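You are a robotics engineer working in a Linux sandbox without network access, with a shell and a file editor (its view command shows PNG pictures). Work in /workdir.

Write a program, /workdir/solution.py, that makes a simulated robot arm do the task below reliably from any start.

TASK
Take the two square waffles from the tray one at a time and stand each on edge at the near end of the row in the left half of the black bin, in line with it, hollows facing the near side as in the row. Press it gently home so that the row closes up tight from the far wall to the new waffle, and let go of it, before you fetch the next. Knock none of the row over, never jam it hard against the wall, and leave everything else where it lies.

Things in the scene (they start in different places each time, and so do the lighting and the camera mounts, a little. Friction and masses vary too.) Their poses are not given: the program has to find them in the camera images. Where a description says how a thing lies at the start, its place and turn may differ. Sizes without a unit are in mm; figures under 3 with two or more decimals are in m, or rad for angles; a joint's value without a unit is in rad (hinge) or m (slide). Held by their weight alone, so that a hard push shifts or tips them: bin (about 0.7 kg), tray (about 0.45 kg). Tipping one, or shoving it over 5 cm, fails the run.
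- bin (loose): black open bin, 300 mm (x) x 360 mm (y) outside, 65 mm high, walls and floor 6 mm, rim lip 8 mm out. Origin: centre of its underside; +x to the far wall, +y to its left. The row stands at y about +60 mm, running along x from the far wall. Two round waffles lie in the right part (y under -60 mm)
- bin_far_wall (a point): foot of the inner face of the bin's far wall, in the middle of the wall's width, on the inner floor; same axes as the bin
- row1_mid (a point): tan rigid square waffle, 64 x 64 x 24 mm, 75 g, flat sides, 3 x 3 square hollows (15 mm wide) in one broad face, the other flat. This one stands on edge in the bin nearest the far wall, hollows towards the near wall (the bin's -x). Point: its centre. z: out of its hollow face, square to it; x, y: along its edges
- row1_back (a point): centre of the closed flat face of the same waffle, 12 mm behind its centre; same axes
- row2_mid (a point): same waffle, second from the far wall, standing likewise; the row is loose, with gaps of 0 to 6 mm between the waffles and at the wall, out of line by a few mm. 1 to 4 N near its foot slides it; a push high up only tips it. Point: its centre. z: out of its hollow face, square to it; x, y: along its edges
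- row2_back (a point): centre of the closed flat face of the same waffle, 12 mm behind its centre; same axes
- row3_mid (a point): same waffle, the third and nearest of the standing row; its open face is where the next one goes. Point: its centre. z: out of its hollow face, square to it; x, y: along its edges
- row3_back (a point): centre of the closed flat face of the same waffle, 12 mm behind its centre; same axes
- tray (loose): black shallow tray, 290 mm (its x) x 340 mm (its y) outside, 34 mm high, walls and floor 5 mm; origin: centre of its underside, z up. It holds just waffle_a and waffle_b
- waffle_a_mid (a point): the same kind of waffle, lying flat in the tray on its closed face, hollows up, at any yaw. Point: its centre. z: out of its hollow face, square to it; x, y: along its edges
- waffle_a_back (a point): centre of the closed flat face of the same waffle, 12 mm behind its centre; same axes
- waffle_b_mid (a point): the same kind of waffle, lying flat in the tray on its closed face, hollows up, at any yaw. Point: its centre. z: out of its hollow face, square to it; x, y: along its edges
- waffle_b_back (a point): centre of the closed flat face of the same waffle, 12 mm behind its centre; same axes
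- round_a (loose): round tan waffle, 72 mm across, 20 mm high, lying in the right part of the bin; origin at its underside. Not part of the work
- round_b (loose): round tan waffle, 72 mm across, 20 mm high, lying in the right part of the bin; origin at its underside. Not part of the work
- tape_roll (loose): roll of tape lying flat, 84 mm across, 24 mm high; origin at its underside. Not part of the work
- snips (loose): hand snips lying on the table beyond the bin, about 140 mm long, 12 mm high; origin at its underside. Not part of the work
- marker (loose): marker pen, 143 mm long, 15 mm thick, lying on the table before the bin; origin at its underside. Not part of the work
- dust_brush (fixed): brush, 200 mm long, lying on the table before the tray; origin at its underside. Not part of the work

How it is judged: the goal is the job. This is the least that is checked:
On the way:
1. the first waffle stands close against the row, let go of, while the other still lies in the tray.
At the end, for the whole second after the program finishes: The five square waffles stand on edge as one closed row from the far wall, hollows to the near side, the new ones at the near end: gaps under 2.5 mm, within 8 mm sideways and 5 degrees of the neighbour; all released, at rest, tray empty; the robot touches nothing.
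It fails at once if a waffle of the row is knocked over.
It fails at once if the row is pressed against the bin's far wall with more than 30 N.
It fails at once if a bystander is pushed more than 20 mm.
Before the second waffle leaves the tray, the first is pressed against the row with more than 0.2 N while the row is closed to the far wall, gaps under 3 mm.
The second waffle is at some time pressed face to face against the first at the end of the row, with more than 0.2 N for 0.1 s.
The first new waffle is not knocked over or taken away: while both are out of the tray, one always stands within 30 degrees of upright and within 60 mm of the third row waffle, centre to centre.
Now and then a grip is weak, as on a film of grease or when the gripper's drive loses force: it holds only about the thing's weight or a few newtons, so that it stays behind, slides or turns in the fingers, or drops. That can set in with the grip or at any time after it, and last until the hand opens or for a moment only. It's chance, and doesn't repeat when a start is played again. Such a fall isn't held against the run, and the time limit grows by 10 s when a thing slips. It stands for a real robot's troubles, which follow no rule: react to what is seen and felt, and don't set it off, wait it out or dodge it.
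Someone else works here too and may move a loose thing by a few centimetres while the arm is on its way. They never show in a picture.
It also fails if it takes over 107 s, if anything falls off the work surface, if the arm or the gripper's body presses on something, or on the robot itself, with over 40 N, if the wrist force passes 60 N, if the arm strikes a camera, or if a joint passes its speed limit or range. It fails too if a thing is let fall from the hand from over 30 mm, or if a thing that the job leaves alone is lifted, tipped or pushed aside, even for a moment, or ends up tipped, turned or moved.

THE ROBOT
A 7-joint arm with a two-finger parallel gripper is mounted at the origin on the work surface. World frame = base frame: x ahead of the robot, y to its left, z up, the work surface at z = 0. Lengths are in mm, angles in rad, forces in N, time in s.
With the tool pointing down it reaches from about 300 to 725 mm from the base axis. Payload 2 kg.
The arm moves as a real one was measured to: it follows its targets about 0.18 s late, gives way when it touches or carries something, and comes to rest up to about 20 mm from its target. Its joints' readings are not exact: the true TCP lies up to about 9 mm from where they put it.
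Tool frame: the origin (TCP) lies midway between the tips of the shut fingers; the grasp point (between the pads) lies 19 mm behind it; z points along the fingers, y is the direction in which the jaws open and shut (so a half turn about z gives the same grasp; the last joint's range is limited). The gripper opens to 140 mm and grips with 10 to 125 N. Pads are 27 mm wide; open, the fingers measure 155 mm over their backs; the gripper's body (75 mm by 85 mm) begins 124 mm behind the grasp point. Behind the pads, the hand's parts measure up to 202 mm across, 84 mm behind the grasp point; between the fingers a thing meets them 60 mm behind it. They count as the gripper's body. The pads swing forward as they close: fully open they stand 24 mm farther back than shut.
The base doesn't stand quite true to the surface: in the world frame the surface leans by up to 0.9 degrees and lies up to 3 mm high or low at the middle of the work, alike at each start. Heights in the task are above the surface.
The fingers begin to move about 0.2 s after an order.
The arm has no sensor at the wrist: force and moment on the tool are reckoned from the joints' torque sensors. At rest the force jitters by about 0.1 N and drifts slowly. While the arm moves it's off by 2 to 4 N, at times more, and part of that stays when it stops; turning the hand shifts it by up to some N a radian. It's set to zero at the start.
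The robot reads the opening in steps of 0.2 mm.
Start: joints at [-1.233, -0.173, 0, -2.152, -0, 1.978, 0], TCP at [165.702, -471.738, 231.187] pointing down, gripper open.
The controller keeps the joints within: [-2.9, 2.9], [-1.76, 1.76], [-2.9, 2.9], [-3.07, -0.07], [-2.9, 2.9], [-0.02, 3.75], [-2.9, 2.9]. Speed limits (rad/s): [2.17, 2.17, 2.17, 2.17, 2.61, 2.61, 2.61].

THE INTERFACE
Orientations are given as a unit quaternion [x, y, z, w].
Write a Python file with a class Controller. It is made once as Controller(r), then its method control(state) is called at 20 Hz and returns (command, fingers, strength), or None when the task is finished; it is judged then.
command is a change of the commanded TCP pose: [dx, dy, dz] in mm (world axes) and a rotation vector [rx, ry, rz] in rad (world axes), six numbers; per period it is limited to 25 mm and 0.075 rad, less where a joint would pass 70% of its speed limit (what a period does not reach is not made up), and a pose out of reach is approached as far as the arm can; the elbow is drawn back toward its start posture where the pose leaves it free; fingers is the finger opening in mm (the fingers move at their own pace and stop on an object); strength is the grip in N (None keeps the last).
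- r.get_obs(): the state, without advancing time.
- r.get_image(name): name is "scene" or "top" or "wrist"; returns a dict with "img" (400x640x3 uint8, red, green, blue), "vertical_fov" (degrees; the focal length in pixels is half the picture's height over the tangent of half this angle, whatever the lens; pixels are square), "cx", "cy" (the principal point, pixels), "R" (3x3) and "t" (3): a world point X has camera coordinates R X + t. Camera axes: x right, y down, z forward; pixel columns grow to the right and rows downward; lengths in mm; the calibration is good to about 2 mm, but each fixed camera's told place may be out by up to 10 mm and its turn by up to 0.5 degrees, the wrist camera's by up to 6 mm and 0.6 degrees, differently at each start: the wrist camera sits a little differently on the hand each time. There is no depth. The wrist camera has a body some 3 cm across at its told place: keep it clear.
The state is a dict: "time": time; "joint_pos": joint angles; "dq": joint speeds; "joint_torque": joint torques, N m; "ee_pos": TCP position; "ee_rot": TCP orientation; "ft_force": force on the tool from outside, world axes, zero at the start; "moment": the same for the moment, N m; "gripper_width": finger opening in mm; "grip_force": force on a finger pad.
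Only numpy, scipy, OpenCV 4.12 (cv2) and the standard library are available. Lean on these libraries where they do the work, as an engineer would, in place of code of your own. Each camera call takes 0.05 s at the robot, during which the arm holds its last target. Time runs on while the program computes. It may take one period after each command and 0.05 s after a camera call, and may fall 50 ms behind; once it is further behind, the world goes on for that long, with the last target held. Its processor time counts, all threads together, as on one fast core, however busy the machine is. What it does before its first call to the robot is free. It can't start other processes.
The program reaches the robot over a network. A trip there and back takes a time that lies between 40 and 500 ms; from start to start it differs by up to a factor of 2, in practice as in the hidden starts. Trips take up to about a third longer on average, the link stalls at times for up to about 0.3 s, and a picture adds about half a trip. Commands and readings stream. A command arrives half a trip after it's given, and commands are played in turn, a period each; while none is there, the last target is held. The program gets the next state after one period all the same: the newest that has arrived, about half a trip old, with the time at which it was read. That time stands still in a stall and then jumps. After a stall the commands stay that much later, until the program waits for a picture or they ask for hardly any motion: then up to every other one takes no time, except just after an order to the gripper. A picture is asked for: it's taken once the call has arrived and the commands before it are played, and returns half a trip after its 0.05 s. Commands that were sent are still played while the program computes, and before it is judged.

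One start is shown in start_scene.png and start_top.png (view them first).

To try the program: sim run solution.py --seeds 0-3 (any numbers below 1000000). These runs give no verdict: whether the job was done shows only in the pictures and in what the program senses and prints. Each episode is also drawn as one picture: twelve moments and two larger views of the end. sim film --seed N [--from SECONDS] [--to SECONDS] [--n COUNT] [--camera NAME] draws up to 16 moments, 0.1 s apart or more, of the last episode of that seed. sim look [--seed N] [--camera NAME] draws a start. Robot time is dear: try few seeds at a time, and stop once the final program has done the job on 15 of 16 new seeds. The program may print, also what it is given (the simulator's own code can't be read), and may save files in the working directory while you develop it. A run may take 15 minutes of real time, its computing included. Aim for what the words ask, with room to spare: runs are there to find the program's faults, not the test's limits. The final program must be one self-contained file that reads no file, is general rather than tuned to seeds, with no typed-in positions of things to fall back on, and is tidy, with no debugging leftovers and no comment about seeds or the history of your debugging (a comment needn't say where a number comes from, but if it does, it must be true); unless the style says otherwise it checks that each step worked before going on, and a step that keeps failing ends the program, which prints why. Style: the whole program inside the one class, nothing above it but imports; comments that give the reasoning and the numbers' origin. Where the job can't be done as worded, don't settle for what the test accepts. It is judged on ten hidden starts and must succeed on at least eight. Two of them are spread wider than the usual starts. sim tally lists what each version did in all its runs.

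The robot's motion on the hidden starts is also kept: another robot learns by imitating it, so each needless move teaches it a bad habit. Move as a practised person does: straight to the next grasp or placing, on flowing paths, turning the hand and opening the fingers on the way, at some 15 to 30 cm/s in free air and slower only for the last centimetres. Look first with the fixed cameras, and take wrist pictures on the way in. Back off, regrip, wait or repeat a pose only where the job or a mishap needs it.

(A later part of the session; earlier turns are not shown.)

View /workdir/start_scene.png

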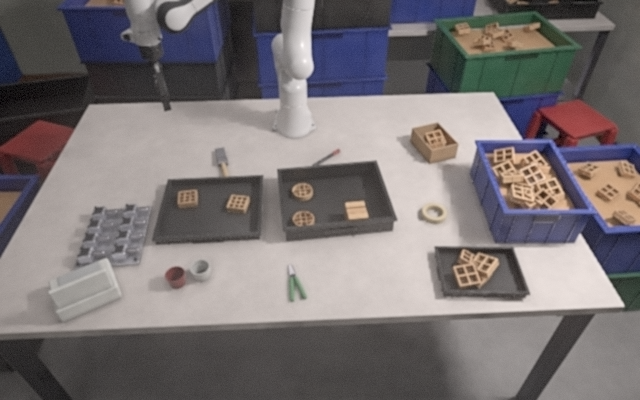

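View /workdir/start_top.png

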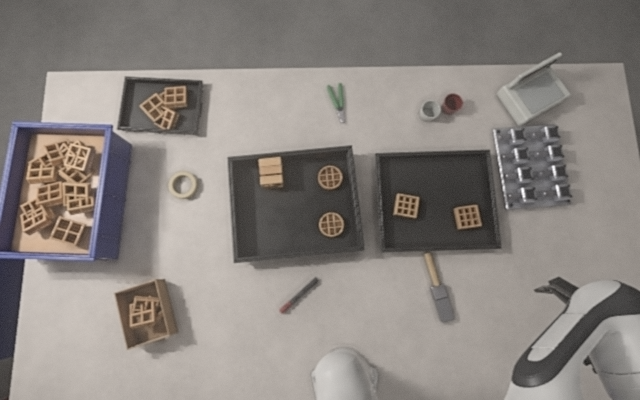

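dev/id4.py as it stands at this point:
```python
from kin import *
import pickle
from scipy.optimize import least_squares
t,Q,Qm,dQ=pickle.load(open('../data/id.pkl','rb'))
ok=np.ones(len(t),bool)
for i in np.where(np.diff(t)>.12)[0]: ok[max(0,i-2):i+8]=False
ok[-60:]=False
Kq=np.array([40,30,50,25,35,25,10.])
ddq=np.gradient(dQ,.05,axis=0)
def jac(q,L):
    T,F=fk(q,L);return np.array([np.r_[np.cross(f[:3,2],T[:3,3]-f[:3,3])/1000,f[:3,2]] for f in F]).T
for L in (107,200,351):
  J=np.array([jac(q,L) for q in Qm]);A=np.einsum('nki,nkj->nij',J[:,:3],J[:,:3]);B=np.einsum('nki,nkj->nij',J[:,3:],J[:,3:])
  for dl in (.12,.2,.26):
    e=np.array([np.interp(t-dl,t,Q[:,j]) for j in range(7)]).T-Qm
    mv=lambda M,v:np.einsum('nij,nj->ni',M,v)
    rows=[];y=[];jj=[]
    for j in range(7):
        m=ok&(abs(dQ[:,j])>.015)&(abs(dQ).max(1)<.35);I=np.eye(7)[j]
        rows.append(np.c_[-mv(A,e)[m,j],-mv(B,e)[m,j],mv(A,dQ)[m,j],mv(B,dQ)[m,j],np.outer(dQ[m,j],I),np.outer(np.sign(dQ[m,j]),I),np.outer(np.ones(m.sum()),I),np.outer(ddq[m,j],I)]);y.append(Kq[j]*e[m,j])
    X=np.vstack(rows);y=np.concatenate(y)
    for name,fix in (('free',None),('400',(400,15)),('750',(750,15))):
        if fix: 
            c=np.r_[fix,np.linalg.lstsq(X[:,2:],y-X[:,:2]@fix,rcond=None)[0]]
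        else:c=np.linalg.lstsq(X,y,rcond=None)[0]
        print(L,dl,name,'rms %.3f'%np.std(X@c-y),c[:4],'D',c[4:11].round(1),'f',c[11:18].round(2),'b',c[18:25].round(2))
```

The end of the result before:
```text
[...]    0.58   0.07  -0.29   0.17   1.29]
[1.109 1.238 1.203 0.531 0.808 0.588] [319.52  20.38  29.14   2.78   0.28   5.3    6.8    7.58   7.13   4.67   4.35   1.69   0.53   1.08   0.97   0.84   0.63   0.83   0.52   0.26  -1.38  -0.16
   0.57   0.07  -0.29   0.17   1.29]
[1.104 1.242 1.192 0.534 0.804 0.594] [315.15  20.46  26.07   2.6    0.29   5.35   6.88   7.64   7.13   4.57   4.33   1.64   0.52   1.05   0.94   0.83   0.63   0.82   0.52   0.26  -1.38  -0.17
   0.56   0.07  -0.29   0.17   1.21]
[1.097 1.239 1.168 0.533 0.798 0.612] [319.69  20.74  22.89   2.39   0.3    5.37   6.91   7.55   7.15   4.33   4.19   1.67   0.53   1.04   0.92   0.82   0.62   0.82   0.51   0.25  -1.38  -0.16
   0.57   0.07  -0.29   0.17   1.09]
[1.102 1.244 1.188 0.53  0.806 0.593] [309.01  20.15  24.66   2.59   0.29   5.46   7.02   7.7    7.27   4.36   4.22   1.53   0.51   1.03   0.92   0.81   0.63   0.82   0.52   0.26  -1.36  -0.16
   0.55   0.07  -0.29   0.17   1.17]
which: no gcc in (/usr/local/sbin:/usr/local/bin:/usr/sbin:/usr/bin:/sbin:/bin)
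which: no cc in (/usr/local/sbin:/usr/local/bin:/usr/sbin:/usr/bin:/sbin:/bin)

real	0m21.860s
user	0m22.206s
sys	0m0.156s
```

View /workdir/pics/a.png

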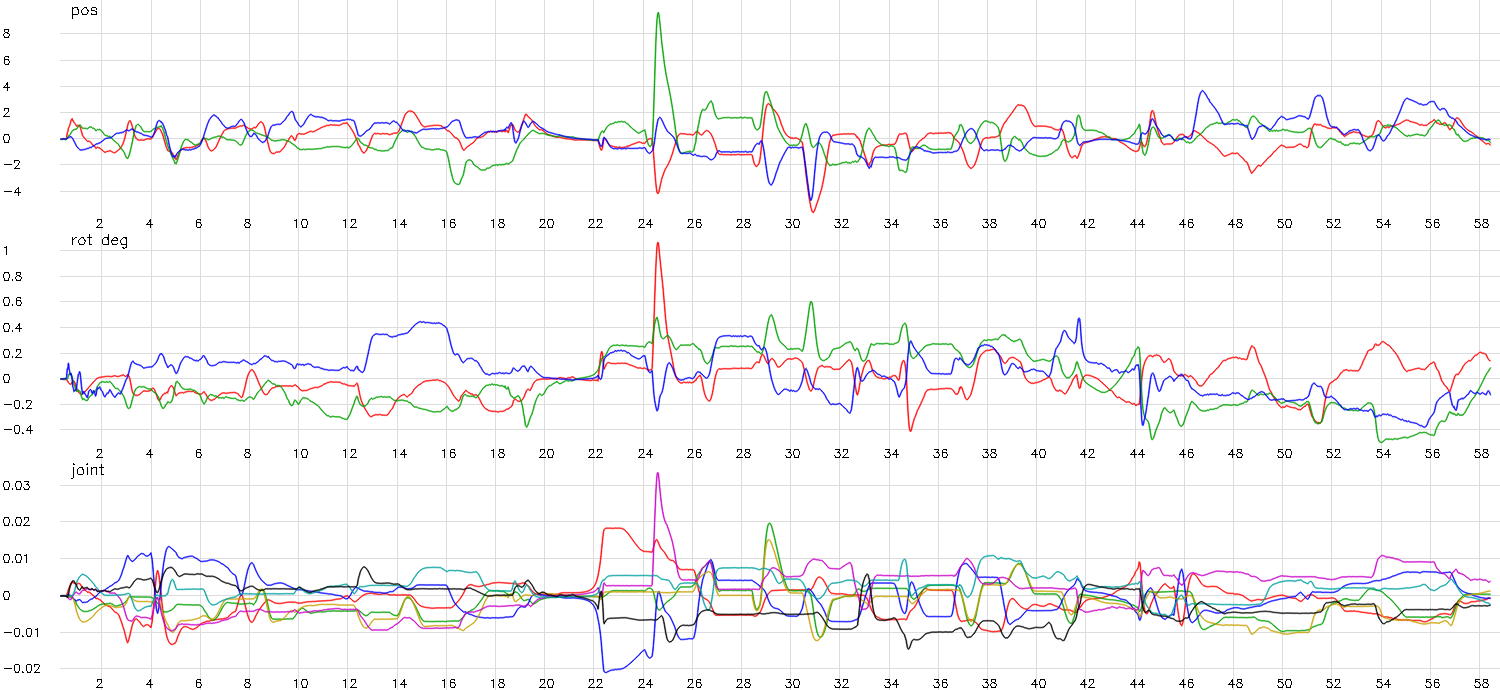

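```bash
cd /workdir/dev; python - <<'E'
import pickle,cv2,numpy as np
log,im=pickle.load(open('../data/p2.pkl','rb'))
a=im[1][0]['img'][220:390,250:450];b=im[6][0]['img'][110:280,290:490]
d=pickle.load(open(sorted(__import__('glob').glob('../data/start*'))[1],'rb'))
z=lambda x:cv2.resize(x,None,fx=4,fy=4,interpolation=cv2.INTER_CUBIC)
ch=lambda x:np.dstack([np.clip((x[...,0].astype(int)-x[...,2])*2.5,0,255).astype(np.uint8)]*3)
cv2.imwrite('../pics/a.png',np.vstack([np.hstack([z(a),z(b)]),np.hstack([z(ch(a)),z(ch(b))])])[...,::-1])
E
```

View /workdir/pics/a.png

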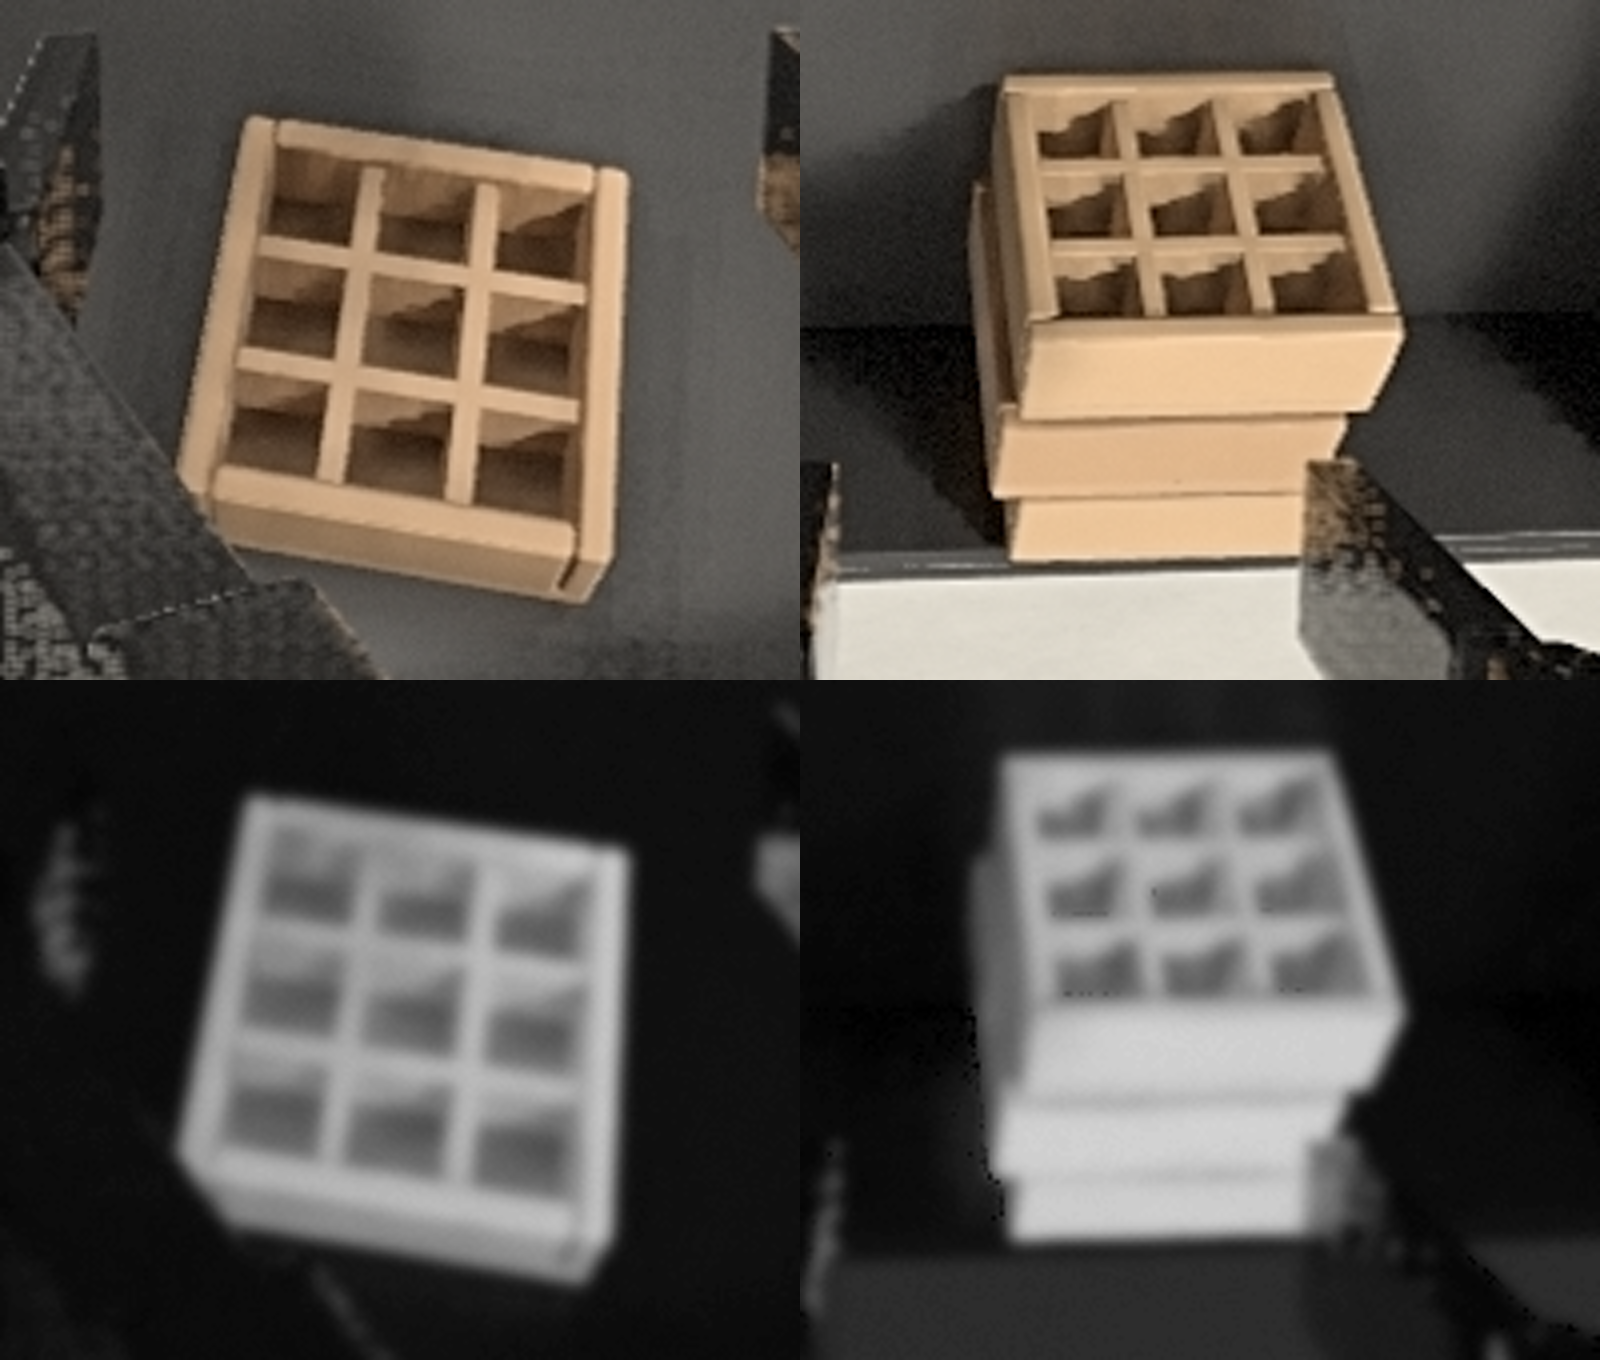

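```bash
cd /workdir/dev; cat > part1.py <<'E'
from collections import deque
from itertools import product
from types import SimpleNamespace

import cv2
import numpy as np
from scipy.interpolate import BPoly
from scipy.spatial.transform import Rotation


class Controller:
    """Stands the tray's two waffles on edge at the end of the row in the bin.

    A waffle has to be turned by a quarter. The hand does that without a regrip: it grips
    two sides while leaning about 48 degrees one way, and sets the waffle down leaning about
    42 degrees the other way. The top camera gives the plan. The wrist camera then measures
    waffle, row and bin against the fingers, which takes out the errors of the fixed camera
    and of the joint readings. Poses are 4x4 matrices; mm, rad, N and s throughout.
    """

    class Mishap(Exception):
        """A step went wrong in a way that another try may put right."""

    class GiveUp(Exception):
        """The job cannot go on."""

    DT = 0.05
    UP = np.array([0.0, 0.0, 1.0])

    # The things, from the task's description. A waffle's frame has z out of its hollows.
    WAFFLE = np.array([32.0, 32.0, 12.0])
    ROUND = np.array([36.0, 36.0, 10.0])
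    BIN = SimpleNamespace(x=150, y=180, height=65, wall=6, lip=8)
    TRAY = SimpleNamespace(x=145, y=170, height=34, wall=5, lip=5)  # lip: measured in pictures
    ROW_Y, ROW_COUNT = 60.0, 3
    # A waffle of the row in the bin's axes: its x points up, its hollows to the near side.
    STANDING = np.array([[0, 0, -1, 0], [0, 1, 0, 0], [1, 0, 0, 0], [0, 0, 0, 1.0]])

    # The arm: the Franka Panda's link table (a, d, sin alpha). With the TCP 350.87 mm from
    # the last joint it reproduces the reported poses.
    LINKS = ((0, 333, 0), (0, 0, -1), (0, 316, 1), (82.5, 0, 1), (-82.5, 384, -1), (0, 0, 1),
             (88, 0, 1))
    TCP_LENGTH, FLANGE_LENGTH = 350.87, 107.0
    Q_START = np.array([-1.233, -0.173, 0, -2.152, 0, 1.978, 0])
    Q_LOW = np.array([-2.9, -1.76, -2.9, -3.07, -2.9, -0.02, -2.9])
    Q_HIGH = np.array([2.9, 1.76, 2.9, -0.07, 2.9, 3.75, 2.9])
    Q_SPEED = np.array([2.17, 2.17, 2.17, 2.17, 2.61, 2.61, 2.61])
    # How the arm follows its target, fitted to logged free motion (about 1 mm and 0.2 degrees
    # rms): the pull toward the start posture per period, springs and dampers at the joints and
    # at the flange, dry friction, a constant sag torque and inertia, in SI units.
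    POSTURE_PULL = 0.03 * np.array([0, 1, 1, 1, 1, 1, 0])
    JOINT_SPRING = np.array([40, 30, 50, 25, 35, 25, 10.0])
    JOINT_DAMPER = np.array([5.3, 6.8, 7.6, 7.1, 4.6, 4.3, 1.7])
    FLANGE_SPRING = np.repeat([320.0, 20.4], 3)
    FLANGE_DAMPER = np.repeat([29.0, 2.8], 3)
    FRICTION = np.array([0.53, 1.08, 0.95, 0.84, 0.63, 0.83, 0.52])
    SAG = np.array([0.26, -1.38, -0.16, 0.57, 0.07, -0.29, 0.17])
    INERTIA = np.array([1.2, 1.8, 1.2, 1.1, 0.18, 0.18, 0.12])
    TO_SI = np.repeat([1e-3, 1.0], 3)
    TO_MM = np.repeat([1.0, 200.0], 3)  # weighs a turn by what it does 200 mm away

    OPEN = 90.0  # 13 mm to spare on each side of a waffle
    GRIP = 60.0  # N; the waffle is rigid, and must not swivel under the push
    TRIES = 5  # per waffle; about what the time limit has room for

    def __init__(self, r):
        cv2.setNumThreads(1)
        self.waffle_edges = self.make_waffle_edges()
        self.robot = r
        self.state = None
        self.fingers = 140.0
        self.holding = False
        self.held = None  # the waffle's pose in the tool frame

        self.q_target = self.Q_START.copy()
        self.q_model = self.Q_START.copy()
        self.dq_model = np.zeros(7)
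        self.ref = self.kinematics(self.Q_START)[0]
        self.history = deque([self.ref] * 12, maxlen=12)
        self.bias = np.zeros(6)
        self.integral = np.zeros(6)
        self.read_at = -1.0
        self.steps = self.job()

    def control(self, state):
        self.state = state
        try:
            return next(self.steps), self.fingers, self.GRIP
        except StopIteration:
            return None
        except self.GiveUp as reason:
            print(f"Stopped: {reason}")
            return None

    # ------------------------------------------------------------------ geometry

    @staticmethod
    def pose(place=(0, 0, 0), turn=(0, 0, 0)):
        T = np.eye(4)
        T[:3, :3] = cv2.Rodrigues(np.array(turn, float))[0]
        T[:3, 3] = place
        return T

    @staticmethod
    def difference(A, B):
        """The move from B to A as shift and rotation vector, in world axes."""
        return np.concatenate([A[:3, 3] - B[:3, 3], cv2.Rodrigues(A[:3, :3] @ B[:3, :3].T)[0][:, 0]])

    @staticmethod
    def moved(T, shift, turn=(0, 0, 0)):
        """T shifted, and turned about its own origin, in world axes."""
        M = T.copy()
        M[:3, :3] = cv2.Rodrigues(np.array(turn, float))[0] @ T[:3, :3]
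        M[:3, 3] += shift
        return M

    @staticmethod
    def apply(T, points):
        return np.asarray(points) @ T[:3, :3].T + T[:3, 3]

    @staticmethod
    def between(A, B):
        """B as seen from A."""
        return np.linalg.solve(A, B)

    def corners(self, box):
        """A box is a pair of its pose and its half sizes."""
        return self.apply(box[0], np.array(list(product((-1, 1), repeat=3))) * box[1])

    def hand_boxes(self, tool, opening):
        """Pads, finger links and body. The links are 100 mm long, which gives the stated swing
        of the pads (24 mm at full opening); their other sizes are matched to wrist pictures."""
        y = opening / 2
        back = 99.9 - np.sqrt(100**2 - (y - 4.9)**2)
        boxes = []
        for side in (1, -1):
            boxes.append((self.pose((0, side * (y + 3.75), -back - 33)), (13.5, 3.75, 33)))
            for (y0, z0), (y1, z1), half in (((13, -183), (y + 17, -back - 72), (19.5, 8)),
                                             ((48, -165), (y + 30, -back - 82), (13.5, 8)),
                                             ((y + 8, -back - 45), (y + 22, -back - 85), (8, 7))):
                lean = np.arctan2(side * (y0 - y1), z1 - z0)
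                boxes.append((self.pose((0, side * (y0 + y1) / 2, (z0 + z1) / 2), (lean, 0, 0)),
                              (*half, np.hypot(y1 - y0, z1 - z0) / 2)))
        boxes.append((self.pose((0, 0, -195)), (37.5, 42.5, 52)))
        return [(tool @ T, np.array(half)) for T, half in boxes]

    def wall_boxes(self, T, shape):
        """The four walls of bin or tray, as thick as wall and lip together."""
        thick, high, out = (shape.wall + shape.lip) / 2, shape.height / 2, shape.lip
        boxes = []
        for side in (1, -1):
            boxes.append((T @ self.pose((side * (shape.x + out - thick), 0, high)),
                          np.array([thick, shape.y + out, high])))
            boxes.append((T @ self.pose((0, side * (shape.y + out - thick), high)),
                          np.array([shape.x + out, thick, high])))
        return boxes

    def waffle_boxes(self, poses):
        return [(T, self.WAFFLE) for T in poses]

    def inside(self, T, shape, point):
        x, y, _ = self.apply(np.linalg.inv(T), point)
        return abs(x) < shape.x and abs(y) < shape.y

    # ------------------------------------------------------------------ the arm

    def kinematics(self, q):
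        """The TCP's pose, and the Jacobians (SI units) at the TCP and at the flange."""
        T = np.eye(4)
        axes, origins = np.empty((7, 3)), np.empty((7, 3))
        for j, ((a, d, sa), c, s) in enumerate(zip(self.LINKS, np.cos(q), np.sin(q))):
            ca = 1 - abs(sa)
            T = T @ np.array([[c, -s, 0, a], [s * ca, c * ca, -sa, -sa * d],
                              [s * sa, c * sa, ca, ca * d], [0, 0, 0, 1]])
            axes[j], origins[j] = T[:3, 2], T[:3, 3]
        points = T[:3, 3] + np.outer([self.TCP_LENGTH, self.FLANGE_LENGTH], T[:3, 2])
        levers = np.cross(axes, points[:, None] - origins) / 1000
        T[:3, 3] = points[0]
        return T, np.hstack([levers[0], axes]).T, np.hstack([levers[1], axes]).T

    def joints_toward(self, q, goal, pull, rounds, limit=np.inf):
        """Damped least squares toward a pose; the spare freedom is drawn to the start posture."""
        for _ in range(rounds):
            T, J, _ = self.kinematics(q)
            spare = pull * (self.Q_START - q)
            error = self.difference(goal, T) * self.TO_SI - J @ spare
            step = spare + J.T @ np.linalg.solve(J @ J.T + 1e-5 * np.eye(6), error)
            q = np.clip(q + step / max(1, np.abs(step).max() / limit), self.Q_LOW, self.Q_HIGH)
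        return q

    def advance_model(self):
        """One period of the arm model: an implicit step, dry friction by Gauss-Seidel sweeps."""
        h = self.DT / 2
        Jf = self.kinematics(self.q_model)[2]
        spring = np.diag(self.JOINT_SPRING) + Jf.T * self.FLANGE_SPRING @ Jf
        drag = (np.diag(self.JOINT_DAMPER + self.INERTIA / h) + Jf.T * self.FLANGE_DAMPER @ Jf
                + h * spring)
        v = self.dq_model
        for _ in range(2):
            torque = spring @ (self.q_target - self.q_model) - self.SAG + self.INERTIA * v / h
            for j in list(range(7)) * 4:
                free = torque[j] - drag[j] @ v + drag[j, j] * v[j]
                v[j] = (free - min(max(free, -self.FRICTION[j]), self.FRICTION[j])) / drag[j, j]
            self.q_model = self.q_model + h * v
        self.history.append(self.kinematics(self.q_model)[0])

    def measured(self):
        return self.pose(self.state["ee_pos"], Rotation.from_quat(self.state["ee_rot"]).as_rotvec())

    def update_bias(self):
        """Track how far the real arm lies from the model.

        A reading is 4 to 12 periods behind the commands, so it is compared with the model pose
        of that span that it fits best. At speed, timing swamps the comparison and it counts less.
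        """
        if self.state["time"] <= self.read_at:
            return
        self.read_at = self.state["time"]
        now, past = self.measured(), list(self.history)
        misses = np.array([self.difference(now, T) for T in past[:-3]]) - self.bias
        miss = misses[np.argmin(np.linalg.norm(misses * self.TO_MM, axis=1))]
        speed = np.linalg.norm(self.difference(past[-4], past[-8]) * self.TO_MM) / (4 * self.DT)
        self.bias += 0.25 / (1 + (speed / 60)**2) * miss

    def servo(self, ref):
        """The command that keeps the arm on ref.

        Friction leaves the arm up to 10 mm and 4 degrees short, and the link is too slow for a
        stiff loop round the real arm. So a stiff PI loop is closed round the model, which has
        no delay, and the real arm only feeds the slow bias (a Smith predictor).
        """
        self.update_bias()
        pace = self.difference(ref, self.ref)
        error = self.difference(self.ref, self.history[-1]) - self.bias
        error -= np.clip(error, -0.2 / self.TO_MM, 0.2 / self.TO_MM)  # no hunting at rest
        self.integral = np.clip(self.integral + 0.6 * error, -30 / self.TO_MM, 30 / self.TO_MM)
        lead = 2.5 * pace + 1.2 * error + self.integral - self.bias
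        self.ref = ref

        target = self.kinematics(self.q_target)[0]
        command = self.difference(self.moved(ref, lead[:3], lead[3:]), target)
        command /= max(1, np.linalg.norm(command[:3]) / 24, np.linalg.norm(command[3:]) / 0.073)
        goal = self.moved(target, command[:3], command[3:])
        q = self.joints_toward(self.q_target, goal, self.POSTURE_PULL, 1)
        step = self.joints_toward(q, goal, 0, 2) - self.q_target
        # Stay under the robot's own cap of 70 % joint speed, so that no command is cut short.
        step /= max(1, np.max(np.abs(step) / (0.66 * self.Q_SPEED * self.DT)))
        self.q_target = self.q_target + step
        self.advance_model()
        return self.difference(self.kinematics(self.q_target)[0], target)

    def follow(self, poses, force_limit=25.0):
        """Play a timed path, watching for a bump and for the loss of the waffle."""
        for ref in poses:
            if np.linalg.norm(self.state["ft_force"]) > force_limit:
                raise self.Mishap("the hand ran into something")
            if self.holding and self.state["gripper_width"] < 55:
                raise self.Mishap("the waffle slipped out of the fingers")
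            yield self.servo(ref)

    def hold(self, seconds):
        yield from self.follow([self.ref] * round(seconds / self.DT), np.inf)

    def path(self, via, goal, q_goal=None, speed=280.0, end_speed=None):
        """A timed Bezier path from the present pose, rounding the via points, to goal.

        With q_goal the hand turns as it would if the joints went there in step. That keeps big
        turns inside the last joint's range and clear of the stretched-out wrist. end_speed
        caps the speed over the last 15 mm.
        """
        u = np.linspace(0, 1, 41)
        knots = [self.ref[:3, 3], *np.repeat(np.reshape(via, (-1, 3)), 2, axis=0), goal[:3, 3]]
        curve = BPoly(np.array(knots)[:, None], [0, 1])
        if q_goal is None:
            turn = self.difference(goal, self.ref)[3:]
            joint_travel = np.zeros(7)

            def share(s):  # the turn is done before the last stretch
                return 1 - (1 - s)**3

            def attitude(s):
                return self.moved(self.ref, 0, share(s) * turn)
        else:
            q = self.joints_toward(self.q_model, self.ref, 0, 3)
            joint_travel = q_goal - q

            def share(s):  # little turning while the hand is still low
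                return s * s * (3 - 2 * s)

            def attitude(s):
                return self.kinematics(q + share(s) * joint_travel)[0]

        # Least time for each piece, from the caps on speed, on turning and on the joints.
        samples = [attitude(s) for s in u]
        turns = [np.linalg.norm(self.difference(A, B)[3:]) for A, B in zip(samples[1:], samples)]
        lengths = np.linalg.norm(np.diff(curve(u), axis=0), axis=1)
        to_go = np.cumsum(lengths[::-1])[::-1]
        cap = speed if end_speed is None else np.interp(to_go, [15, 60], [end_speed, speed])
        joint_time = np.diff(share(u)) * np.max(np.abs(joint_travel) / (0.55 * self.Q_SPEED))
        pieces = np.linalg.norm([lengths / cap, np.array(turns) / 1.15, joint_time], 6, axis=0)
        clock = np.concatenate([[0], np.cumsum(pieces + 1e-4)])

        # A Hann window over the steady progress gives a soft start and stop.
        ramp = np.hanning(13)
        progress = np.cumsum(np.convolve(np.ones(int(clock[-1] / self.DT) + 1), ramp[1:-1]))
        stations = np.interp(progress / progress[-1] * clock[-1], clock, u)
        poses = [attitude(s) for s in stations]
        for T, point in zip(poses, curve(stations)):
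            T[:3, 3] = point
        return poses

    # ------------------------------------------------------------------ pictures

    def picture(self, name):
        """A picture with its camera pose, and two channels: tan (red minus blue) marks waffles,
        and level adds it to the brightness so that shaded waffle sides stand out too."""
        shot = self.robot.get_image(name)
        for _ in range(5):  # the arm settles on its last target while the picture travels
            self.advance_model()
        red, _, blue = cv2.split(shot["img"].astype(np.float32))
        view = np.eye(4)
        view[:3, :3], view[:3, 3] = shot["R"], shot["t"]
        pic = SimpleNamespace(
            camera=np.linalg.inv(view), red=red, tan=red - blue, level=red + 1.5 * (red - blue),
            focal=red.shape[0] / 2 / np.tan(np.radians(shot["vertical_fov"]) / 2),
            centre=np.array([shot["cx"], shot["cy"]]), screens=[], size=red.shape[::-1])
        return pic

    def wrist_picture(self):
        pic = self.picture("wrist")
        self.state = self.robot.get_obs()
        pic.tool = pic.camera @ np.linalg.inv(self.told_mount)
        pic.camera = pic.tool @ self.mount
        pic.screens = self.hand_boxes(pic.tool, self.state["gripper_width"])
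        return pic

    def project(self, pic, points):
        local = (np.asarray(points) - pic.camera[:3, 3]) @ pic.camera[:3, :3]
        return local[..., :2] / np.maximum(local[..., 2:], 1) * pic.focal + pic.centre

    def back_project(self, pic, pixel, height):
        ray = pic.camera[:3, :3] @ np.append((pixel - pic.centre) / pic.focal, 1)
        return pic.camera[:3, 3] + ray * (height - pic.camera[2, 3]) / ray[2]

    def hidden(self, pic, points, boxes):
        """Which points have one of the boxes between them and the camera (slab test)."""
        if not boxes:
            return np.zeros(len(points), bool)
        poses, halves = (np.array(a) for a in zip(*boxes))
        eye = (pic.camera[None, None, :3, 3] - poses[:, None, :3, 3]) @ poses[:, :3, :3]
        rays = (points - pic.camera[:3, 3]) @ poses[:, :3, :3] + 1e-9
        a, b = (-halves[:, None] - eye) / rays, (halves[:, None] - eye) / rays
        enter, leave = np.minimum(a, b).max(2), np.maximum(a, b).min(2)
        return ((enter < leave) & (enter < 0.995) & (leave > 0)).any(0)

    def paint(self, image, pixels, value):
        hull = cv2.convexHull(np.int32(np.clip(pixels, -2000, 2000) * 16))
        cv2.fillConvexPoly(image, hull, value, cv2.LINE_8, 4)

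    # An edge model is an array of samples: point, direction, the normals of the two faces that
    # meet there, and which side is brighter. The second face's normal points across the edge.
    OUTLINE, HOLLOW = 0, 1

    def box_edges(self, half, spacing, centre=(0, 0, 0)):
        samples = []
        for axis, s1, s2 in product(range(3), (-1, 1), (-1, 1)):
            along, n1, n2 = np.roll(np.eye(3), -axis, 0) * [[1], [s1], [s2]]
            count = int(2 * half[axis] / spacing)
            for s in (np.arange(count) - (count - 1) / 2) * spacing:
                samples.append([centre + s * along + (n1 + n2) * half, along, n1, n2, np.zeros(3)])
        return np.array(samples)

    def make_waffle_edges(self):
        """Measured in close pictures: the outer edges are rounded off by about 0.3 mm, the outer
        walls are 5.5 mm thick, and the inner ribs are 4 mm thick and lie about 1.5 mm lower."""
        samples = []
        for axis, i, j, side, s in product((0, 1), (-1, 0, 1), (-1, 0, 1), (-1, 1), (-4, 0, 4)):
            along, across = np.eye(3)[axis], np.eye(3)[1 - axis]
            offset = 19 * j + 7.5 * side
            top = 12 if abs(offset) > 20 else 10.5
            point = (19 * i + s) * along + offset * across + top * self.UP
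            samples.append([point, along, self.UP, self.UP, -side * across])
        return np.concatenate([self.box_edges(self.WAFFLE - 0.3, 4), samples])

    def part(self, T, edges, sigma, contrast=1, solid=None):
        """Something to fit: sigma says how far it may lie from T, in its own axes; contrast is
        1 if it is brighter than its ground and -1 if darker."""
        return SimpleNamespace(T=T, edges=edges, sigma=np.array(sigma, float), contrast=contrast,
                               solid=solid, score=0.0, seen=0)

    def waffle_part(self, T, sigma):
        return self.part(T, self.waffle_edges, sigma, solid=self.WAFFLE)

    def rim_part(self, T, shape, sigma):
        half = np.array([shape.x + shape.lip, shape.y + shape.lip, 1.5])
        return self.part(T, self.box_edges(half, 6, (0, 0, shape.height - 1.5)), sigma, -1)

    def visible_edges(self, pic, part, boxes, outline_only):
        """The part's edge samples that are in view: points, directions, and the direction in
        which the part's own surface ends there."""
        point, along, n1, n2, inward = part.edges.transpose(1, 0, 2)
        sight = self.apply(np.linalg.inv(part.T), pic.camera[:3, 3]) - point
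        sight /= np.linalg.norm(sight, axis=1, keepdims=True)
        f1, f2 = (sight * n1).sum(1), (sight * n2).sum(1)
        keep = (f1 > 0) != (f2 > 0)
        if not outline_only:
            keep |= inward.any(1) & (f1 > 0.25)
        outward = np.where(inward.any(1)[:, None], inward, n1 + n2)
        keep[keep] = ~self.hidden(pic, self.apply(part.T, point[keep]), boxes)
        return point[keep], along[keep], outward[keep]

    def fit(self, pic, parts, reaches, screens=()):
        """Fit the parts' edges to the picture by reweighted Gauss-Newton. The first part carries
        the others. reaches gives the search range in pixels for each round; the ribs, which are
        easily mistaken for each other, only join in at short range. Each part gets a score, the
        share of its visible edge that was found where the fit puts it."""
        start = [part.T for part in parts]
        x = np.zeros((len(parts), 6))
        prior = np.concatenate([part.sigma for part in parts])**-2.0
        image = cv2.GaussianBlur(pic.level, (0, 0), 0.6)
        stage = None
        for reach in reaches:
            if stage != (reach > 3):
                stage = reach > 3
                solids = [[(p.T, p.solid) for p in parts if p is not q and p.solid is not None]
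                          for q in parts]
                edges = [self.visible_edges(pic, p, [*pic.screens, *screens, *others], stage)
                         for p, others in zip(parts, solids)]
            owner = np.repeat(np.arange(len(parts)), [len(e[0]) for e in edges])
            if len(owner) < 12:
                return
            points = np.vstack([self.apply(p.T, e[0]) for p, e in zip(parts, edges)])
            along, outward = (np.vstack([e[k] @ p.T[:3, :3].T for p, e in zip(parts, edges)])
                              for k in (1, 2))
            pixels = self.project(pic, points)
            # How each pixel moves per mm of its point along the world's axes.
            flow = self.project(pic, points[:, None] + 0.01 * np.eye(3)) - pixels[:, None]
            normal = np.einsum("ni,nij->nj", along, flow)[:, ::-1] * [1, -1]
            normal /= np.linalg.norm(normal, axis=1, keepdims=True) + 1e-12
            slope = np.einsum("nij,nj->ni", flow, normal) / 0.01
            sign = np.sign((slope * outward).sum(1))[:, None]
            normal, slope = normal * sign, slope * sign

            # The strongest step of the right sense along each normal, to a fraction of a pixel.
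            steps = np.arange(-reach - 1, reach + 1.1, 0.5)
            probes = np.float32(pixels[:, None] + steps[:, None] * normal[:, None])
            profile = cv2.remap(image, probes, None, cv2.INTER_CUBIC, borderMode=cv2.BORDER_REPLICATE)
            drop = (profile[:, :-2] - profile[:, 2:]) * np.array([p.contrast for p in parts])[owner, None]
            best = 1 + np.argmax(drop[:, 1:-1] / (1 + 0.5 * (steps[2:-2] / reach)**2), axis=1)
            left, peak, right = (drop[np.arange(len(best)), best + k] for k in (-1, 0, 1))
            miss = steps[best + 1] + 0.25 * np.clip(
                (right - left) / np.maximum(2 * peak - left - right, 1e-3), -2, 2)
            in_frame = ((pixels > reach) & (pixels < np.array(pic.size) - 1 - reach)).all(1)
            strength = np.clip((peak - 4) / 30, 0, 1) * in_frame

            J = np.zeros((len(owner), len(parts), 6))
            for k, part in enumerate(parts):
                mine = (owner == k) | (k == 0)
                R, lever = part.T[:3, :3], points[mine] - part.T[:3, 3]
                J[mine, k] = np.hstack([slope[mine] @ R, np.cross(lever, slope[mine]) @ R])
            J = J.reshape(len(owner), -1)
            step = np.zeros(x.size)
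            for _ in range(3):
                # Neighbouring samples err together, so each counts as no better than 1.5 pixels.
                weight = strength / (1 + ((miss - J @ step) / (0.25 * reach))**2)**2 / 1.5**2
                step = np.linalg.solve(J.T * weight @ J + np.diag(prior),
                                       J.T @ (weight * miss) - prior * x.ravel())
            x += step.reshape(x.shape)
            carried = start[0] @ self.pose(x[0, :3], x[0, 3:]) @ np.linalg.inv(start[0])
            good = (np.abs(miss - J @ step) < 1) & (strength > 0.15)
            for k, part in enumerate(parts):
                part.T = carried @ start[k] @ (self.pose(x[k, :3], x[k, 3:]) if k else np.eye(4))
                part.seen = np.sum(in_frame[owner == k])
                part.score = np.sum(good[owner == k]) / max(part.seen, 20)

    def search(self, pic, guesses, radius, screens=()):
        """Coarse search. A guess is a list of waffle poses; it is drawn as it would look and slid
        over the picture. Returns (correlation, level shift of at most radius mm), one per guess."""
        centre = np.mean([T[:3, 3] for T in guesses[0]], axis=0)
        scale = min(1.0, 0.5 * np.linalg.norm(centre - pic.camera[:3, 3]) / pic.focal)  # 2 mm a pixel
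        per_mm = scale * pic.focal / np.linalg.norm(centre - pic.camera[:3, 3])
        half, slide = int((50 + 8 * len(guesses[0])) * per_mm), int(radius * per_mm) + 1
        middle = self.project(pic, centre)

        def to_patch(points, size):
            return (self.project(pic, points) - middle) * scale + size

        size = half + slide
        patch = cv2.warpAffine(cv2.GaussianBlur(pic.tan, (0, 0), 0.4 / scale),
                               np.c_[scale * np.eye(2), size - scale * middle], (2 * size + 1,) * 2)
        for box in [*pic.screens, *screens]:
            self.paint(patch, to_patch(self.corners(box), size), 0)
        cell = np.array(list(product((-7.5, 7.5), (-7.5, 7.5), (12,))))
        results = []
        for poses in guesses:
            template = np.zeros((2 * half + 1,) * 2, np.float32)
            for T in sorted(poses, key=lambda T: -np.linalg.norm(T[:3, 3] - pic.camera[:3, 3])):
                self.paint(template, to_patch(self.corners((T, self.WAFFLE - 1)), half), 1)
                if T[:3, 2] @ (pic.camera[:3, 3] - T[:3, 3]) > 30:
                    for offset in product((-19, 0, 19), (-19, 0, 19), (0,)):
                        self.paint(template, to_patch(self.apply(T, cell * [0.85, 0.85, 1] + offset), half), 0.6)
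            match = cv2.matchTemplate(patch, cv2.GaussianBlur(template, (0, 0), 0.8), cv2.TM_CCOEFF_NORMED)
            _, score, _, at = cv2.minMaxLoc(match)
            spot = self.back_project(pic, middle + (np.array(at) - slide) / scale, centre[2])
            results.append((score, spot - centre))
        return results

    def calibrate_wrist(self):
        """Find where the wrist camera really sits from the open pads, seen against the table."""
        pic = self.picture("wrist")
        tool = self.measured()
        self.told_mount = self.between(tool, pic.camera)
        pads = self.hand_boxes(np.eye(4), self.state["gripper_width"])[:5:4]
        edges = np.concatenate([self.box_edges(half, 1.5, T[:3, 3]) for T, half in pads])
        edges = edges[edges[:, 0, 2] > -60]  # farther back, the links stand before the pads
        edges[:, 0] = self.apply(np.linalg.inv(self.told_mount), edges[:, 0])
        edges[:, 1:] = edges[:, 1:] @ self.told_mount[:3, :3]
        part = self.part(pic.camera, edges, [3, 3, 3, 0.005, 0.005, 0.005], -1)
        self.fit(pic, [part], (14, 14, 8, 5, 3, 2, 2))
        if part.score < 0.3:
            raise self.GiveUp("the wrist camera does not show the fingers")
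        self.mount = self.told_mount @ self.between(part.T, pic.camera)
        return pic, part

    def find_containers(self, pic):
        """Bin and tray in the top picture: dark rectangles of known size on the bright table."""
        cell, reach = 5.0, 800  # mm a pixel of the plan view, and how far out it goes
        xs, ys = np.meshgrid(np.arange(100, reach + 150, cell), np.arange(-reach, reach, cell), indexing="ij")
        grey = cv2.GaussianBlur(pic.red - 2 * np.abs(pic.tan), (0, 0), 0.8)  # waffles count as dark
        dark = np.float32(grey < 0.6 * np.percentile(grey, 75))
        maps = []
        for shape in (self.BIN, self.TRAY):
            grid = self.project(pic, np.dstack([xs, ys, np.full_like(xs, shape.height)]))
            plan = cv2.remap(dark, np.float32(grid), None, cv2.INTER_LINEAR)
            peaks = []
            for yaw in np.radians(np.arange(-30, 31, 3)):
                template = np.zeros((111, 111), np.float32)
                # A dark band inside the rim, a bright band outside it.
                for grow, value in ((15, -1), (0, 1), (-15, 0.1)):
                    half = np.array([shape.y, shape.x, 0]) + shape.lip + grow
                    outline = self.corners((self.pose(turn=(0, 0, -yaw)), half))[:, :2]
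                    self.paint(template, outline / cell + 55, value)
                match = cv2.matchTemplate(plan - 0.5, template / np.abs(template).sum(), cv2.TM_CCORR)
                for _ in range(2):
                    _, score, _, (col, row) = cv2.minMaxLoc(match)
                    peaks.append((score, self.pose((xs[row + 55, 0], ys[0, col + 55], 0), (0, 0, yaw))))
                    cv2.circle(match, (col, row), 50, -1, -1)
            maps.append(peaks)
        pairs = [(a + b, A, B) for (a, A), (b, B) in product(*maps)
                 if np.linalg.norm(A[:3, 3] - B[:3, 3]) > 280]
        found = []
        for T, shape in zip(max(pairs, key=lambda pair: pair[0])[1:], (self.BIN, self.TRAY)):
            part = self.rim_part(T, shape, [10, 10, 0.1, 1e-4, 1e-4, 0.05])
            self.fit(pic, [part], (4, 3, 2))
            if part.score < 0.4:
                raise self.GiveUp("the bin and the tray are not both in view")
            found.append(part.T)
        return found

    def tan_blobs(self, pic, height=25.0):
        """Places of the waffle-sized tan patches in the top picture."""
        mask = np.uint8(pic.tan > np.maximum(0.22 * pic.red, 18))
        mask = cv2.morphologyEx(mask, cv2.MORPH_CLOSE, np.ones((3, 3)))
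        _, _, stats, centres = cv2.connectedComponentsWithStats(mask)
        area = stats[:, cv2.CC_STAT_AREA] * (pic.camera[2, 3] / pic.focal)**2
        return [self.back_project(pic, c, height) for c in centres[(area > 1000) & (area < 15000)]]
E
cat > tv1.py <<'E'
import pickle,glob,time,sys
exec(open('part1.py').read())
np.set_printoptions(precision=3,suppress=True,linewidth=160)
class Rb:
    def get_image(s,n): return s.d[n]
    def get_obs(s): return s.d['st']
Controller.job=lambda s:None
def draw(c,pic,img,parts,boxes=(),z=2):
    im=cv2.resize(img,None,fx=z,fy=z,interpolation=cv2.INTER_CUBIC)[...,::-1].copy()
    for p in parts:
        e=c.visible_edges(pic,p,[*pic.screens]+[(q.T,q.solid) for q in parts if q is not p and q.solid is not None],False)
        for u in c.project(pic,c.apply(p.T,e[0])): cv2.circle(im,tuple(np.int32(((u+.5)*z-.5)*16)),16,(0,255,0),-1,cv2.LINE_AA,4)
    for b in boxes: cv2.polylines(im,[cv2.convexHull(np.int32(np.clip((c.project(pic,c.corners(b))+.5)*z-.5,-3000,3000)))],True,(0,0,255))
    return im
if __name__=='__main__':
  out=[]
  for f in sorted(glob.glob('../data/start*')):
    r=Rb();r.d=pickle.load(open(f,'rb'));c=Controller(r);c.state=r.d['st']
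    t=time.time();pic,part=c.calibrate_wrist();t1=time.time()
    print(part.score,c.difference(c.mount,c.told_mount)*[1,1,1,57,57,57],t1-t)
    if len(out)<2: out.append(draw(c,pic,r.d['wrist']['img'],[part],c.hand_boxes(c.measured()@c.told_mount@np.linalg.inv(c.mount),140),3)[600:])
    pic=c.picture('top');t=time.time();B,T=c.find_containers(pic)
    print('   ',[(c.difference(X,np.eye(4))*[1,1,1,1,1,57.3])[[0,1,5]] for X in (B,T)],time.time()-t,len(c.tan_blobs(pic)))
  log,im=pickle.load(open('../data/p2.pkl','rb'))
  r.d={'wrist':im[0][0],'st':im[0][1]};c.state=im[0][1];c.calibrate_wrist()
  r.d={'wrist':im[6][0],'st':im[6][1]};pic=c.wrist_picture()
  out.append(draw(c,pic,r.d['wrist']['img'],[],pic.screens,3)[600:])
  cv2.imwrite('../pics/a.png',np.vstack(out))
E
python tv1.py
```

View /workdir/pics/a.png

```text
0.6197183098591549 [-2.232 -3.4    2.104 -0.022 -0.078 -0.274] 0.045661211013793945
    [array([536.758, 250.924,   5.423]), array([ 523.415, -195.485,    4.657])] 0.1916053295135498 8
0.528169014084507 [-3.769  2.176  1.047 -0.04  -0.131  0.052] 0.026049375534057617
    [array([465.281, 181.372,  -6.013]), array([ 530.327, -223.972,   -2.597])] 0.18932271003723145 8
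0.5845070422535211 [-4.179  1.636  0.583  0.02  -0.118  0.176] 0.042469024658203125
    [array([484.736, 129.072,  -4.809]), array([ 564.452, -277.039,   -2.777])] 0.18307137489318848 8
0.5915492957746479 [-0.697  0.286  3.671  0.036 -0.076  0.121] 0.04580831527709961
    [array([552.8  , 203.856,  -1.453]), array([ 575.788, -211.472,  -11.974])] 0.1963658332824707 10
0.6197183098591549 [ 1.193  0.299 -2.712 -0.06   0.049 -0.086] 0.03163003921508789
    [array([504.719, 149.031,  -5.365]), array([ 547.061, -251.803,   -5.467])] 0.20249700546264648 10
0.5845070422535211 [ 3.669  1.991 -0.599  0.053  0.113  0.273] 0.03318595886230469
    [array([479.337, 254.649,  -1.922]), array([ 580.349, -215.718,   -5.112])] 0.1721200942993164 7
```

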